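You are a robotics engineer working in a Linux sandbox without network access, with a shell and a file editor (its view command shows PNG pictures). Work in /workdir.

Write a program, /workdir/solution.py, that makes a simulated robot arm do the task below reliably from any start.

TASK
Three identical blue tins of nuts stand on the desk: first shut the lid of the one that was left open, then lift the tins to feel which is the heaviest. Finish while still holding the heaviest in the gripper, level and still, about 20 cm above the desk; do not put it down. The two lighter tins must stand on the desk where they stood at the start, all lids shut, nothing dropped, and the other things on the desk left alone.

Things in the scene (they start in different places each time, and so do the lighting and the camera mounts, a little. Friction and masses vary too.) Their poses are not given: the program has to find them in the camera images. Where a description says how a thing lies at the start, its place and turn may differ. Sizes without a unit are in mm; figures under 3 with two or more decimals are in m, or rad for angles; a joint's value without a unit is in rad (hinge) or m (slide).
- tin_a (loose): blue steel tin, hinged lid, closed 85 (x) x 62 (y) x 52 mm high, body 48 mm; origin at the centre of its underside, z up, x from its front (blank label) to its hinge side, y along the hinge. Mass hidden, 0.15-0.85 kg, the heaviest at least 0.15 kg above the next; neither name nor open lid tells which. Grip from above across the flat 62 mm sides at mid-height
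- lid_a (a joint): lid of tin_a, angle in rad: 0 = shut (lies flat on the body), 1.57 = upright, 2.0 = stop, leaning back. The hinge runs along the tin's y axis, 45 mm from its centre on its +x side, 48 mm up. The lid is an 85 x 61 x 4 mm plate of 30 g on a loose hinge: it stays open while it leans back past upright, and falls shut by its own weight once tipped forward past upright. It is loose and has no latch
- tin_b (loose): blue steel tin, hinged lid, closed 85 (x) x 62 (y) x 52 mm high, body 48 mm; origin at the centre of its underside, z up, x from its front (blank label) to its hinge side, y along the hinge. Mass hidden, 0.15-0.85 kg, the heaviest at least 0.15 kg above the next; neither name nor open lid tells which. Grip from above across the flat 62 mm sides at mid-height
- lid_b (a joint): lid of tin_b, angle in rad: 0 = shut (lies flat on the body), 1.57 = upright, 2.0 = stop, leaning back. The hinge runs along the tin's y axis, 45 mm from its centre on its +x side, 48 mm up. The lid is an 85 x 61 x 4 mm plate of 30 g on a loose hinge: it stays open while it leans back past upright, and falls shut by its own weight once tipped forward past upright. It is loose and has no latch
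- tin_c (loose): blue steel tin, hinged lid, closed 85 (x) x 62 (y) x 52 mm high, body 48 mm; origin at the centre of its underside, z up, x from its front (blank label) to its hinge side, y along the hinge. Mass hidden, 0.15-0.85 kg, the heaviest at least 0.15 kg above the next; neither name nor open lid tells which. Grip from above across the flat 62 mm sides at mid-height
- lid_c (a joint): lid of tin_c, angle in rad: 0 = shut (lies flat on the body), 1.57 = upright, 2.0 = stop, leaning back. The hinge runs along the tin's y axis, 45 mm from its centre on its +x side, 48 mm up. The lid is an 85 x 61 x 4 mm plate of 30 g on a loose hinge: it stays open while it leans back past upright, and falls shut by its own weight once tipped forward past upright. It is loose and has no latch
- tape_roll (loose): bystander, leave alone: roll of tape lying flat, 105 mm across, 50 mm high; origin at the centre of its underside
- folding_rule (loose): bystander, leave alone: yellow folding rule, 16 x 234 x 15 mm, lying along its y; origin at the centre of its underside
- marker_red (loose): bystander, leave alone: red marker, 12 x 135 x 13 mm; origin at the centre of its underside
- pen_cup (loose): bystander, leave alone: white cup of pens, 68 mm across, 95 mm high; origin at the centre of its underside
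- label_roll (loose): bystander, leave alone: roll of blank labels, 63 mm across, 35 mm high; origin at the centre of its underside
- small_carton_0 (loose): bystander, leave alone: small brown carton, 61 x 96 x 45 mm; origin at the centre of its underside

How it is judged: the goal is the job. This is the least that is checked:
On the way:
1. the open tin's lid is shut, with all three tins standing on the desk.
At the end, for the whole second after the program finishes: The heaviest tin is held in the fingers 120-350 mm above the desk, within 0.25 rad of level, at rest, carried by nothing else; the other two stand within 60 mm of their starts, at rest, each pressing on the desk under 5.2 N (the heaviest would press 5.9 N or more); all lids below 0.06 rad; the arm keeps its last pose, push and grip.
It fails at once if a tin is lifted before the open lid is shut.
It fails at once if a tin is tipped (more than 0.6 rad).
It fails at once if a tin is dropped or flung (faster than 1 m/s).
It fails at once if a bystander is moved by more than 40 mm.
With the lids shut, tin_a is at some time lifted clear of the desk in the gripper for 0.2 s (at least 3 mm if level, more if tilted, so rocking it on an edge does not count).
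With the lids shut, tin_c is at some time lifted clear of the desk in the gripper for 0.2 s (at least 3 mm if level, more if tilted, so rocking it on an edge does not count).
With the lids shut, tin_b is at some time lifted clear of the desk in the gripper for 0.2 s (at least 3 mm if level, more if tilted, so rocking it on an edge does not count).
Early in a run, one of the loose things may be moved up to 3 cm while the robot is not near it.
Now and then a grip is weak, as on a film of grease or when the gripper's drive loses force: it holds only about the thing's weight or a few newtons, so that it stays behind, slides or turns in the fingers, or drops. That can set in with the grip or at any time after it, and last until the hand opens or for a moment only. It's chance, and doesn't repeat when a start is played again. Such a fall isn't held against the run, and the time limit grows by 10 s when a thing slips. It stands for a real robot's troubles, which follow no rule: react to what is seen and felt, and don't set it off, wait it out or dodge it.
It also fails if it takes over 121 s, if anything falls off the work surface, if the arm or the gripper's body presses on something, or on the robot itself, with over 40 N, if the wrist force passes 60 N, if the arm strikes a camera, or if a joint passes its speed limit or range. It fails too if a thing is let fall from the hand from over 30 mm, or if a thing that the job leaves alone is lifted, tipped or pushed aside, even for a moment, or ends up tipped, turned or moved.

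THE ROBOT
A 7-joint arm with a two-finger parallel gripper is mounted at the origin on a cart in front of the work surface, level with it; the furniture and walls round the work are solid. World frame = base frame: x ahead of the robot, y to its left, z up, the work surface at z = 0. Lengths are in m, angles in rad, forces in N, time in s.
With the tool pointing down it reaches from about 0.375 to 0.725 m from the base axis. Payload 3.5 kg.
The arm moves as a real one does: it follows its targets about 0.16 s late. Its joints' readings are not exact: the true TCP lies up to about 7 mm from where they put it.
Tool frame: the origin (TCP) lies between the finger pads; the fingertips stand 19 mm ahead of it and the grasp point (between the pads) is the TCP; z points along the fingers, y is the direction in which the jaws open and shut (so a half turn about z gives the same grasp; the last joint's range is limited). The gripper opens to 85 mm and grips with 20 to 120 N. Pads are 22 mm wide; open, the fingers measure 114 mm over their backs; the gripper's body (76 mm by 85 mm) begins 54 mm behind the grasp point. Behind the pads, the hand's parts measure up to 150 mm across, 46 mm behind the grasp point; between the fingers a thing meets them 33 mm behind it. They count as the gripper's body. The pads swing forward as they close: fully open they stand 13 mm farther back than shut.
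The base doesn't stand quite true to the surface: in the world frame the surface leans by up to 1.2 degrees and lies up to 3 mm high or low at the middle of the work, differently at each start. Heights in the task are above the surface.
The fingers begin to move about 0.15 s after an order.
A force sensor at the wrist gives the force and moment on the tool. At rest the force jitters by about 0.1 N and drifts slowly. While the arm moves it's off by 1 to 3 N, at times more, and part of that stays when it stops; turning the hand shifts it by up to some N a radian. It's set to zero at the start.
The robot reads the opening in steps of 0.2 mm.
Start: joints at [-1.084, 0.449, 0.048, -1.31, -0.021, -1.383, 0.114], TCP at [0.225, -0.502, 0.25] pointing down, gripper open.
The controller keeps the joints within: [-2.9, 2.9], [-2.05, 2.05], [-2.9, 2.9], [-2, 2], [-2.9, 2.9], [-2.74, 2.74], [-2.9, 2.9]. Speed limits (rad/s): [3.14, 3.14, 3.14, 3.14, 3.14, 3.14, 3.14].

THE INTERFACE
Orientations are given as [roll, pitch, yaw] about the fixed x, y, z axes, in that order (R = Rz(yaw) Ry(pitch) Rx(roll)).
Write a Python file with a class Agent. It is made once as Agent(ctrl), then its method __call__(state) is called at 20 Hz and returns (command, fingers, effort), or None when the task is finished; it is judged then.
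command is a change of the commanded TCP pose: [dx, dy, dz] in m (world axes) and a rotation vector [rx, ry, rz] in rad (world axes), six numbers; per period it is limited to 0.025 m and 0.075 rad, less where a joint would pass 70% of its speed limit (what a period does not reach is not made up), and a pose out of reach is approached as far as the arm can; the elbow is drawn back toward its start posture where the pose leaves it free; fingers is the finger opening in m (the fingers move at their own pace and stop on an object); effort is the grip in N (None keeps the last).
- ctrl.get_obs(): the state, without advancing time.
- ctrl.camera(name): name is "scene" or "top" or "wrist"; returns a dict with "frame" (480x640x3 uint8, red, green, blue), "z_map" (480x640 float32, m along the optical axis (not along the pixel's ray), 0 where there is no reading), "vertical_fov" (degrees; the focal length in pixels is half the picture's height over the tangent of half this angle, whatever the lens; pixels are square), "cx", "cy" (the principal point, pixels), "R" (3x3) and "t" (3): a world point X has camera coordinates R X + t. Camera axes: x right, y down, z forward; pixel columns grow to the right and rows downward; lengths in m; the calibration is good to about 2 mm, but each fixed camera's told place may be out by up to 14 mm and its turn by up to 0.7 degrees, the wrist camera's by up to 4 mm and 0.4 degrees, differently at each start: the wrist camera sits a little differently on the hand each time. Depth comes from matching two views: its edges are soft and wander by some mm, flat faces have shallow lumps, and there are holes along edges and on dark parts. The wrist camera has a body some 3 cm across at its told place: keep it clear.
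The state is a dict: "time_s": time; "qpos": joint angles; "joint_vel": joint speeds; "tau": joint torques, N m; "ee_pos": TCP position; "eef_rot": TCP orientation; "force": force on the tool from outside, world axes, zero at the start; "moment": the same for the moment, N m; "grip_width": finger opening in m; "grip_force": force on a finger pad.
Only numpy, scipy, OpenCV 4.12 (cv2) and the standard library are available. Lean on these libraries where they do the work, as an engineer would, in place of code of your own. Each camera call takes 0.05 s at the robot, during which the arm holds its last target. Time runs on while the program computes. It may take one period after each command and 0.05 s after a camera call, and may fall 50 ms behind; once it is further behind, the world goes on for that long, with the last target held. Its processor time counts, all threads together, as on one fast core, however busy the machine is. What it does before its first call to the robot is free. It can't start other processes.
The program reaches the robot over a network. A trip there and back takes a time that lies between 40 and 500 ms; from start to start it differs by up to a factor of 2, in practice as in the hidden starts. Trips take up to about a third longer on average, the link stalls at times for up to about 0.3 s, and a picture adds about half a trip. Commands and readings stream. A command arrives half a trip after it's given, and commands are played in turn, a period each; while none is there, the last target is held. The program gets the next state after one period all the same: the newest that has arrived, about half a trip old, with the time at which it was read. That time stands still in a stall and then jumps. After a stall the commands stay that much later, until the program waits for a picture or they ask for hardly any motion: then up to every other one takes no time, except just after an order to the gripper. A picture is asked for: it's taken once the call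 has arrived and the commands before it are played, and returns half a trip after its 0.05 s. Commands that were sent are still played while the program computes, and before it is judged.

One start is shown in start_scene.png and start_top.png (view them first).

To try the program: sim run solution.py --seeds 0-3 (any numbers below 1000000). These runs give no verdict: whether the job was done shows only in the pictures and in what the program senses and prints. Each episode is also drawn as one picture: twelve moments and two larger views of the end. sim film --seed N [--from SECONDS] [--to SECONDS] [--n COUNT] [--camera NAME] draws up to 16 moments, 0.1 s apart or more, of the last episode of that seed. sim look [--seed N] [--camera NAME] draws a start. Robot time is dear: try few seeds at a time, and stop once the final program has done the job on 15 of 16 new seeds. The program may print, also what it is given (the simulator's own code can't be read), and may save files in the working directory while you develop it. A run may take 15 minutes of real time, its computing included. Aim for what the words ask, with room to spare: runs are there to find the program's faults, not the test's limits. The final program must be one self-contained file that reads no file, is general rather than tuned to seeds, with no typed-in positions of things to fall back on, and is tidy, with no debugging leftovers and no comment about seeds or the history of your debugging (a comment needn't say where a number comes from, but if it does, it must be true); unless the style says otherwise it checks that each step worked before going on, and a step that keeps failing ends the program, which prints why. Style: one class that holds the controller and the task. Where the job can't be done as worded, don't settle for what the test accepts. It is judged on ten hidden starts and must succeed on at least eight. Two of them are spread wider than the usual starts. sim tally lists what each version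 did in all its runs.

View /workdir/start_scene.png

View /workdir/start_top.png

```bash
cd /workdir; ls -la; sim --help; sim run --help; sim film --help; sim look --help; nproc; python3 -V
```

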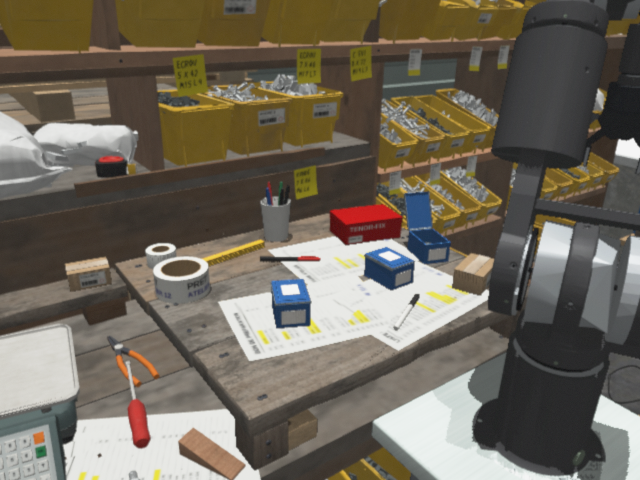

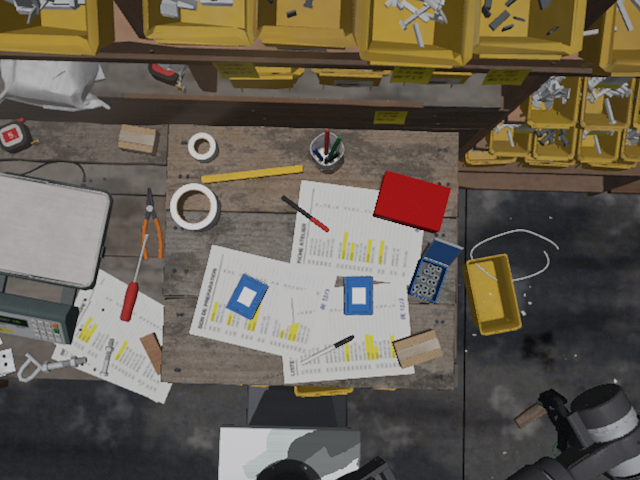

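```text
total 860
drwxr-xr-x  3 agent agent   4096 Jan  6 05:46 .
drwxr-xr-x 23 root  root    4096 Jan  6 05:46 ..
drwxr-xr-x  2 agent agent   4096 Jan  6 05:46 pics
-rw-r--r--  1 agent agent 429798 Jan  1  1970 start_scene.png
-rw-r--r--  1 agent agent 436580 Jan  1  1970 start_top.png
usage: sim [-h] {run,look,film,tally} ...

positional arguments:
  {run,look,film,tally}

options:
  -h, --help            show this help message and exit
usage: sim run [-h] [--seeds SEEDS] [--film] program

positional arguments:
  program

options:
  -h, --help     show this help message and exit
  --seeds SEEDS
  --film
usage: sim film [-h] [--seed SEED] [--from START] [--to STOP] [--n N]
                [--camera CAMERA]

options:
  -h, --help       show this help message and exit
  --seed SEED
  --from START
  --to STOP
  --n N
  --camera CAMERA
usage: sim look [-h] [--seed SEED] [--camera CAMERA]

options:
  -h, --help       show this help message and exit
  --seed SEED
  --camera CAMERA
4
Python 3.13.15
```

```bash
cd /workdir; mkdir -p dev; cat > dev/cap.py <<'E'
import numpy as np, pickle, time, os
class Agent:
    def __init__(s,ctrl):
        s.c=ctrl
    def __call__(s,st):
        d={n:s.c.camera(n) for n in ('top','scene','wrist')}
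        d['st']=st
        k=0
        while os.path.exists(f'/workdir/dev/cap{k}.pkl'): k+=1
        pickle.dump(d,open(f'/workdir/dev/cap{k}.pkl','wb'))
        print(k,st, s.c.get_obs()['time_s'])
        for n in ('top','scene','wrist'):
            c=d[n]; print(n,c['vertical_fov'],c['cx'],c['cy'],-np.array(c['R']).T@c['t'],c['R'])
        return None
E
sim run dev/cap.py --seeds 0-7; ls dev pics
```

```text
seed 0: ran (2.34 s)
  peaks (forces smoothed over 0.04 s; joint_speed as a share of its limit): {'wrist_N': 0.11, 'joint_speed': 0.0}
  printed:
    1 {'time_s': 0.0, 'qpos': array([-1.0816295 ,  0.45127359,  0.05047689, -1.30997066, -0.01758034,
           -1.38529249,  0.11440713]), 'joint_vel': array([ 1.84397620e-03, -4.84772196e-04,  2.04517885e-04,  7.35631643e-05,
            6.25171541e-04,  8.59546681e-04,  7.91223678e-05]), 'tau': array([-2.19200903e-01, -3.25101417e+01, -2.20841277e+00,  1.77048289e+01,
           -1.25638330e+00, -9.70195223e-02,  1.84456196e-02]), 'ee_pos': array([ 0.22742745, -0.50010899,  0.24864693]), 'eef_rot': array([-3.13738413,  0.00491224, -1.14727428]), 'force': array([0., 0., 0.]), 'moment': array([-0.00301524, -0.00195037, -0.0045354 ]), 'grip_force': 0.0, 'grip_width': 0.08534} 0.9333
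    top 43.26492719752749 315.945131225732 249.92875136421756 [ 0.49009183 -0.02623755  1.37921757] [[-0.0030024  -0.99994299 -0.01024676]
     [-0.99862087  0.0035352  -0.05238182]
     [ 0.05241506  0.01007535 -0.99857456]]
    scene 47.7189722643259 316.2390979110167 245.14931290903755 [-0.2804303   0.55004281  0.52907313] [[-0.61423455 -0.78831559 -0.03569937]
     [-0.31725437  0.28811246 -0.90351584]
     [ 0.72254106 -0.54364487 -0.42706519]]
    wrist 55.14286936705983 318.4880016077475 241.41877827217118 [ 0.2414949  -0.56791646  0.37172428] [[-0.91141388 -0.41147576 -0.00352577]
     [-0.39686521  0.87672306  0.27176216]
     [-0.10873242  0.24908706 -0.96235799]]
seed 1: ran (2.71 s)
  peaks (forces smoothed over 0.04 s; joint_speed as a share of its limit): {'wrist_N': 0.02, 'joint_speed': 0.0}
  printed:
    3 {'time_s': 0.0, 'qpos': array([-1.08560927,  0.4489532 ,  0.05051182, -1.30999128, -0.01758971,
           -1.38406434,  0.11449846]), 'joint_vel': array([-0.00097769, -0.0004816 ,  0.00078906,  0.0009248 ,  0.00014543,
            0.00014604,  0.00045192]), 'tau': array([ 3.63198955e-01, -4.02297943e+01, -1.82222038e+00,  1.77150797e+01,
           -1.18905549e+00, -9.42524477e-02,  1.94169297e-02]), 'ee_pos': array([ 0.22563302, -0.50131575,  0.24991014]), 'eef_rot': array([-3.13708814e+00,  1.39758216e-03, -1.15131655e+00]), 'force': array([0., 0., 0.]), 'moment': array([ 0.00447558, -0.01023991,  0.00302958]), 'grip_force': 0.0, 'grip_width': 0.08534} 1.2667
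    top 43.26492719752749 315.945131225732 249.92875136421756 [ 0.50211435 -0.01705974  1.36633541] [[-0.01899893 -0.99981714  0.00217379]
     [-0.99974325  0.01897058 -0.0123912 ]
     [ 0.0123477  -0.00240865 -0.99992086]]
    scene 47.7189722643259 316.2390979110167 245.14931290903755 [-0.25235838  0.57718494  0.52712005] [[-0.5821127  -0.81310506  0.00222977]
     [-0.34994802  0.24805524 -0.90332994]
     [ 0.73394904 -0.52662013 -0.42894061]]
    wrist 55.14286936705983 318.4880016077475 241.41877827217118 [ 0.23920257 -0.56879285  0.37326627] [[-0.9130829  -0.40775607 -0.00382057]
     [-0.39373857  0.87917928  0.26835374]
     [-0.1060639   0.24653351 -0.96331286]]
seed 2: ran (2.23 s)
  peaks (forces smoothed over 0.04 s; joint_speed as a share of its limit): {'wrist_N': 0.13, 'joint_speed': 0.0}
  printed:
    2 {'time_s': 0.0, 'qpos': array([-1.08149859,  0.45129434,  0.05047535, -1.30997029, -0.01762248,
           -1.3854952 ,  0.11441305]), 'joint_vel': array([-2.54251195e-03,  4.16703303e-04, -9.04669784e-04, -4.43290063e-04,
           -5.53927328e-04,  2.02489828e-04,  3.29028350e-05]), 'tau': array([-5.11745933e-01, -3.24933997e+01, -2.10112446e+00,  1.76969873e+01,
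           -1.24713482e+00,  1.57286947e-02, -3.55578964e-04]), 'ee_pos': array([ 0.2274504 , -0.50003386,  0.24863832]), 'eef_rot': array([-3.1374504 ,  0.00512919, -1.14714211]), 'force': array([0., 0., 0.]), 'moment': array([ 0.00112716,  0.00588046, -0.00320272]), 'grip_force': 0.0, 'grip_width': 0.08534} 0.8417
    top 43.26492719752749 315.945131225732 249.92875136421756 [ 0.46784554 -0.04937299  1.40237623] [[-0.03064052 -0.99931996 -0.02051293]
     [-0.99784775  0.03177283 -0.05736168]
     [ 0.05797443  0.01871119 -0.9981427 ]]
    scene 47.7189722643259 316.2390979110167 245.14931290903755 [-0.28968332  0.55479106  0.52491115] [[-0.59139951 -0.80620848 -0.0165682 ]
     [-0.33752198  0.26614693 -0.90290904]
     [ 0.7323425  -0.52838783 -0.42951224]]
    wrist 55.14286936705983 318.4880016077475 241.41877827217118 [ 0.24152412 -0.5678462   0.37171672] [[-0.91137932 -0.41155269 -0.00348014]
     [-0.39689783  0.87662599  0.27202754]
     [-0.10890288  0.24930154 -0.96228317]]
seed 3: ran (2.37 s)
  peaks (forces smoothed over 0.04 s; joint_speed as a share of its limit): {'wrist_N': 0.31, 'joint_speed': 0.0}
  printed:
    0 {'time_s': 0.0, 'qpos': array([-1.08132476,  0.45130912,  0.05048498, -1.30997537, -0.01759124,
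           -1.38080543,  0.11455267]), 'joint_vel': array([ 5.51960229e-04,  3.51490659e-04,  1.52939985e-04, -1.26202609e-05,
           -1.79256194e-04, -5.38684589e-04, -3.61425832e-04]), 'tau': array([-9.57381046e-01, -3.29913193e+01, -2.27564111e+00,  1.76150319e+01,
           -1.24342312e+00,  6.62673823e-05,  2.21091277e-02]), 'ee_pos': array([ 0.22827414, -0.5012011 ,  0.24862299]), 'eef_rot': array([-3.13688195e+00,  4.94395225e-04, -1.14712556e+00]), 'force': array([0., 0., 0.]), 'moment': array([-0.00297869, -0.00414092, -0.00633218]), 'grip_force': 0.0, 'grip_width': 0.08534} 0.9667
    top 43.26492719752749 315.945131225732 249.92875136421756 [ 0.4594098  -0.03786486  1.39278202] [[-0.01217886 -0.99991601 -0.00443365]
     [-0.99833265  0.01240953 -0.056373  ]
     [ 0.05642329  0.0037397  -0.99839993]]
    scene 47.7189722643259 316.2390979110167 245.14931290903755 [-0.28594742  0.57254639  0.50982188] [[-0.574147   -0.81872036  0.00722432]
     [-0.33160326  0.22445901 -0.91632823]
     [ 0.74859502 -0.52850271 -0.40036281]]
    wrist 55.14286936705983 318.4880016077475 241.41877827217118 [ 0.24201589 -0.56854982  0.37200291] [[-0.91137959 -0.41154759 -0.003977  ]
     [-0.39751907  0.87772791  0.26753002]
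     [-0.10661061  0.24540234 -0.96354132]]
seed 4: ran (2.86 s)
  peaks (forces smoothed over 0.04 s; joint_speed as a share of its limit): {'wrist_N': 0.03, 'joint_speed': 0.0}
  printed:
    6 {'time_s': 0.0, 'qpos': array([-1.08559694,  0.4513038 ,  0.05051357, -1.31234315, -0.01760362,
           -1.38324524,  0.11435357]), 'joint_vel': array([-0.00032865, -0.00049368, -0.00038177,  0.00068467,  0.00015131,
           -0.00054823, -0.00011454]), 'tau': array([ 2.84360046e-01, -3.27705186e+01, -1.89837458e+00,  1.39872047e+01,
           -1.20136403e+00, -7.69397972e-01, -3.17667872e-03]), 'ee_pos': array([ 0.22533864, -0.50076887,  0.24776913]), 'eef_rot': array([-3.13742175,  0.00526405, -1.15110841]), 'force': array([0., 0., 0.]), 'moment': array([ 0.0117615 , -0.0084476 ,  0.01263051]), 'grip_force': 0.0, 'grip_width': 0.08534} 1.4083
    top 43.26492719752749 315.945131225732 249.92875136421756 [ 0.49930215 -0.01671159  1.36225822] [[-0.03809096 -0.99922911  0.00950039]
     [-0.99833532  0.0376414  -0.04370022]
     [ 0.04330893 -0.01114916 -0.99899952]]
    scene 47.7189722643259 316.2390979110167 245.14931290903755 [-0.26358756  0.58584638  0.55379805] [[-0.59291393 -0.80502843  0.01955242]
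     [-0.36444513  0.24660863 -0.89797769]
     [ 0.71807577 -0.53954927 -0.43960638]]
    wrist 55.14286936705983 318.4880016077475 241.41877827217118 [ 0.2391343  -0.56864307  0.37079862] [[-0.91301863 -0.40790315 -0.00346314]
     [-0.39335893  0.8781526   0.27224394]
     [-0.108008    0.24992605 -0.96222203]]
seed 5: ran (2.61 s)
  peaks (forces smoothed over 0.04 s; joint_speed as a share of its limit): {'wrist_N': 0.24, 'joint_speed': 0.0}
  printed:
    5 {'time_s': 0.0, 'qpos': array([-1.08148439,  0.45126728,  0.05048571, -1.31236783, -0.01757385,
           -1.38548623,  0.1143726 ]), 'joint_vel': array([ 0.00011238, -0.00084429,  0.00015603,  0.00038061,  0.00035342,
           -0.00101432, -0.00058273]), 'tau': array([-4.28986802e-01, -3.23487593e+01, -2.03439847e+00,  1.39792917e+01,
           -1.25781809e+00,  1.73842307e-02,  2.60736947e-02]), 'ee_pos': array([ 0.22703918, -0.49924871,  0.24778385]), 'eef_rot': array([-3.13766101,  0.0074811 , -1.147036  ]), 'force': array([0., 0., 0.]), 'moment': array([-0.00099398,  0.00266058,  0.00426493]), 'grip_force': 0.0, 'grip_width': 0.08534} 1.1833
    top 43.26492719752749 315.945131225732 249.92875136421756 [ 0.46077534 -0.04667398  1.39010851] [[-0.02526798 -0.99957522 -0.01452291]
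     [-0.99772517  0.02612412 -0.06214511]
     [ 0.06249811  0.01291959 -0.99796146]]
    scene 47.7189722643259 316.2390979110167 245.14931290903755 [-0.26970139  0.579636    0.52753821] [[-0.58318083 -0.81207795 -0.02072482]
     [-0.31286174  0.24807482 -0.91682955]
     [ 0.74967837 -0.52819341 -0.3987406 ]]
    wrist 55.14286936705983 318.4880016077475 241.41877827217118 [ 0.24122405 -0.56733318  0.37068242] [[-0.91137703 -0.4115599  -0.00321879]
     [-0.39658217  0.87606448  0.27428747]
     [-0.11006586  0.25125582 -0.96164236]]
seed 6: ran (2.2 s)
  peaks (forces smoothed over 0.04 s; joint_speed as a share of its limit): {'wrist_N': 0.02, 'joint_speed': 0.0}
  printed:
    4 {'time_s': 0.0, 'qpos': array([-1.08562317,  0.45126775,  0.05050526, -1.31236118, -0.01763457,
           -1.38469778,  0.11425841]), 'joint_vel': array([ 4.31883871e-04, -6.30495534e-04, -1.72249104e-04,  4.59909799e-04,
            3.14432830e-04,  1.90942348e-04,  4.86933921e-05]), 'tau': array([ 3.34084550e-01, -3.24900197e+01, -1.87001892e+00,  1.40048513e+01,
           -1.21882686e+00,  2.13581458e-02,  6.17757952e-03]), 'ee_pos': array([ 0.22508745, -0.50039789,  0.24778682]), 'eef_rot': array([-3.13762027,  0.00668492, -1.15103497]), 'force': array([0., 0., 0.]), 'moment': array([0.0051744 , 0.00188302, 0.00239992]), 'grip_force': 0.0, 'grip_width': 0.08534} 0.8167
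    top 43.26492719752749 315.945131225732 249.92875136421756 [ 0.48445224 -0.04436985  1.40103714] [[ 0.02700917 -0.99963081 -0.00295655]
     [-0.99894614 -0.02688064 -0.0372027 ]
     [ 0.03710949  0.00395825 -0.99930337]]
    scene 47.7189722643259 316.2390979110167 245.14931290903755 [-0.25311955  0.5885827   0.55982008] [[-0.59965928 -0.80006211 -0.01758897]
     [-0.33069202  0.26775401 -0.90495888]
     [ 0.72873283 -0.53685046 -0.42513533]]
    wrist 55.14286936705983 318.4880016077475 241.41877827217118 [ 0.23901407 -0.56841767  0.37071535] [[-0.91296548 -0.40802341 -0.0033065 ]
     [-0.39328269  0.87776547  0.27359915]
     [-0.10873253  0.25108697 -0.96183812]]
seed 7: ran (2.82 s)
  peaks (forces smoothed over 0.04 s; joint_speed as a share of its limit): {'wrist_N': 0.31, 'joint_speed': 0.0}
  printed:
    7 {'time_s': 0.0, 'qpos': array([-1.08149307,  0.44895471,  0.05040085, -1.31001397, -0.01763681,
           -1.38494377,  0.11452762]), 'joint_vel': array([ 1.43837543e-03, -9.87060544e-05,  1.40792289e-03, -1.03764207e-04,
            8.65565854e-04,  1.11538778e-04, -3.77297811e-04]), 'tau': array([-9.33354341e-01, -4.01504002e+01, -2.33974680e+00,  1.77258022e+01,
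           -1.25003156e+00,  3.81791934e-04,  1.95672746e-02]), 'ee_pos': array([ 0.22748953, -0.50017165,  0.24990905]), 'eef_rot': array([-3.13728532e+00,  2.28693029e-03, -1.14731653e+00]), 'force': array([0., 0., 0.]), 'moment': array([-0.00631625,  0.0042299 ,  0.01145907]), 'grip_force': 0.0, 'grip_width': 0.08534} 1.275
    top 43.26492719752749 315.945131225732 249.92875136421756 [ 0.46601178 -0.03602438  1.36515344] [[-0.01249251 -0.9998668   0.01050342]
     [-0.99860481  0.01193638 -0.05143886]
     [ 0.05130663 -0.01113137 -0.99862091]]
    scene 47.7189722643259 316.2390979110167 245.14931290903755 [-0.30149898  0.56082737  0.51469703] [[-0.59239841 -0.80505783 -0.03075718]
     [-0.29844632  0.25475136 -0.91979973]
     [ 0.74832741 -0.53570853 -0.39118085]]
    wrist 55.14286936705983 318.4880016077475 241.41877827217118 [ 0.24145806 -0.56767477  0.37321976] [[-0.91140718 -0.41148951 -0.00365065]
     [-0.39720191  0.87737369  0.26915805]
     [-0.10755273  0.24676263 -0.9630891 ]]
8 run
dev:
cap.py
cap0.pkl
cap1.pkl
cap2.pkl
cap3.pkl
cap4.pkl
cap5.pkl
cap6.pkl
cap7.pkl

pics:
```

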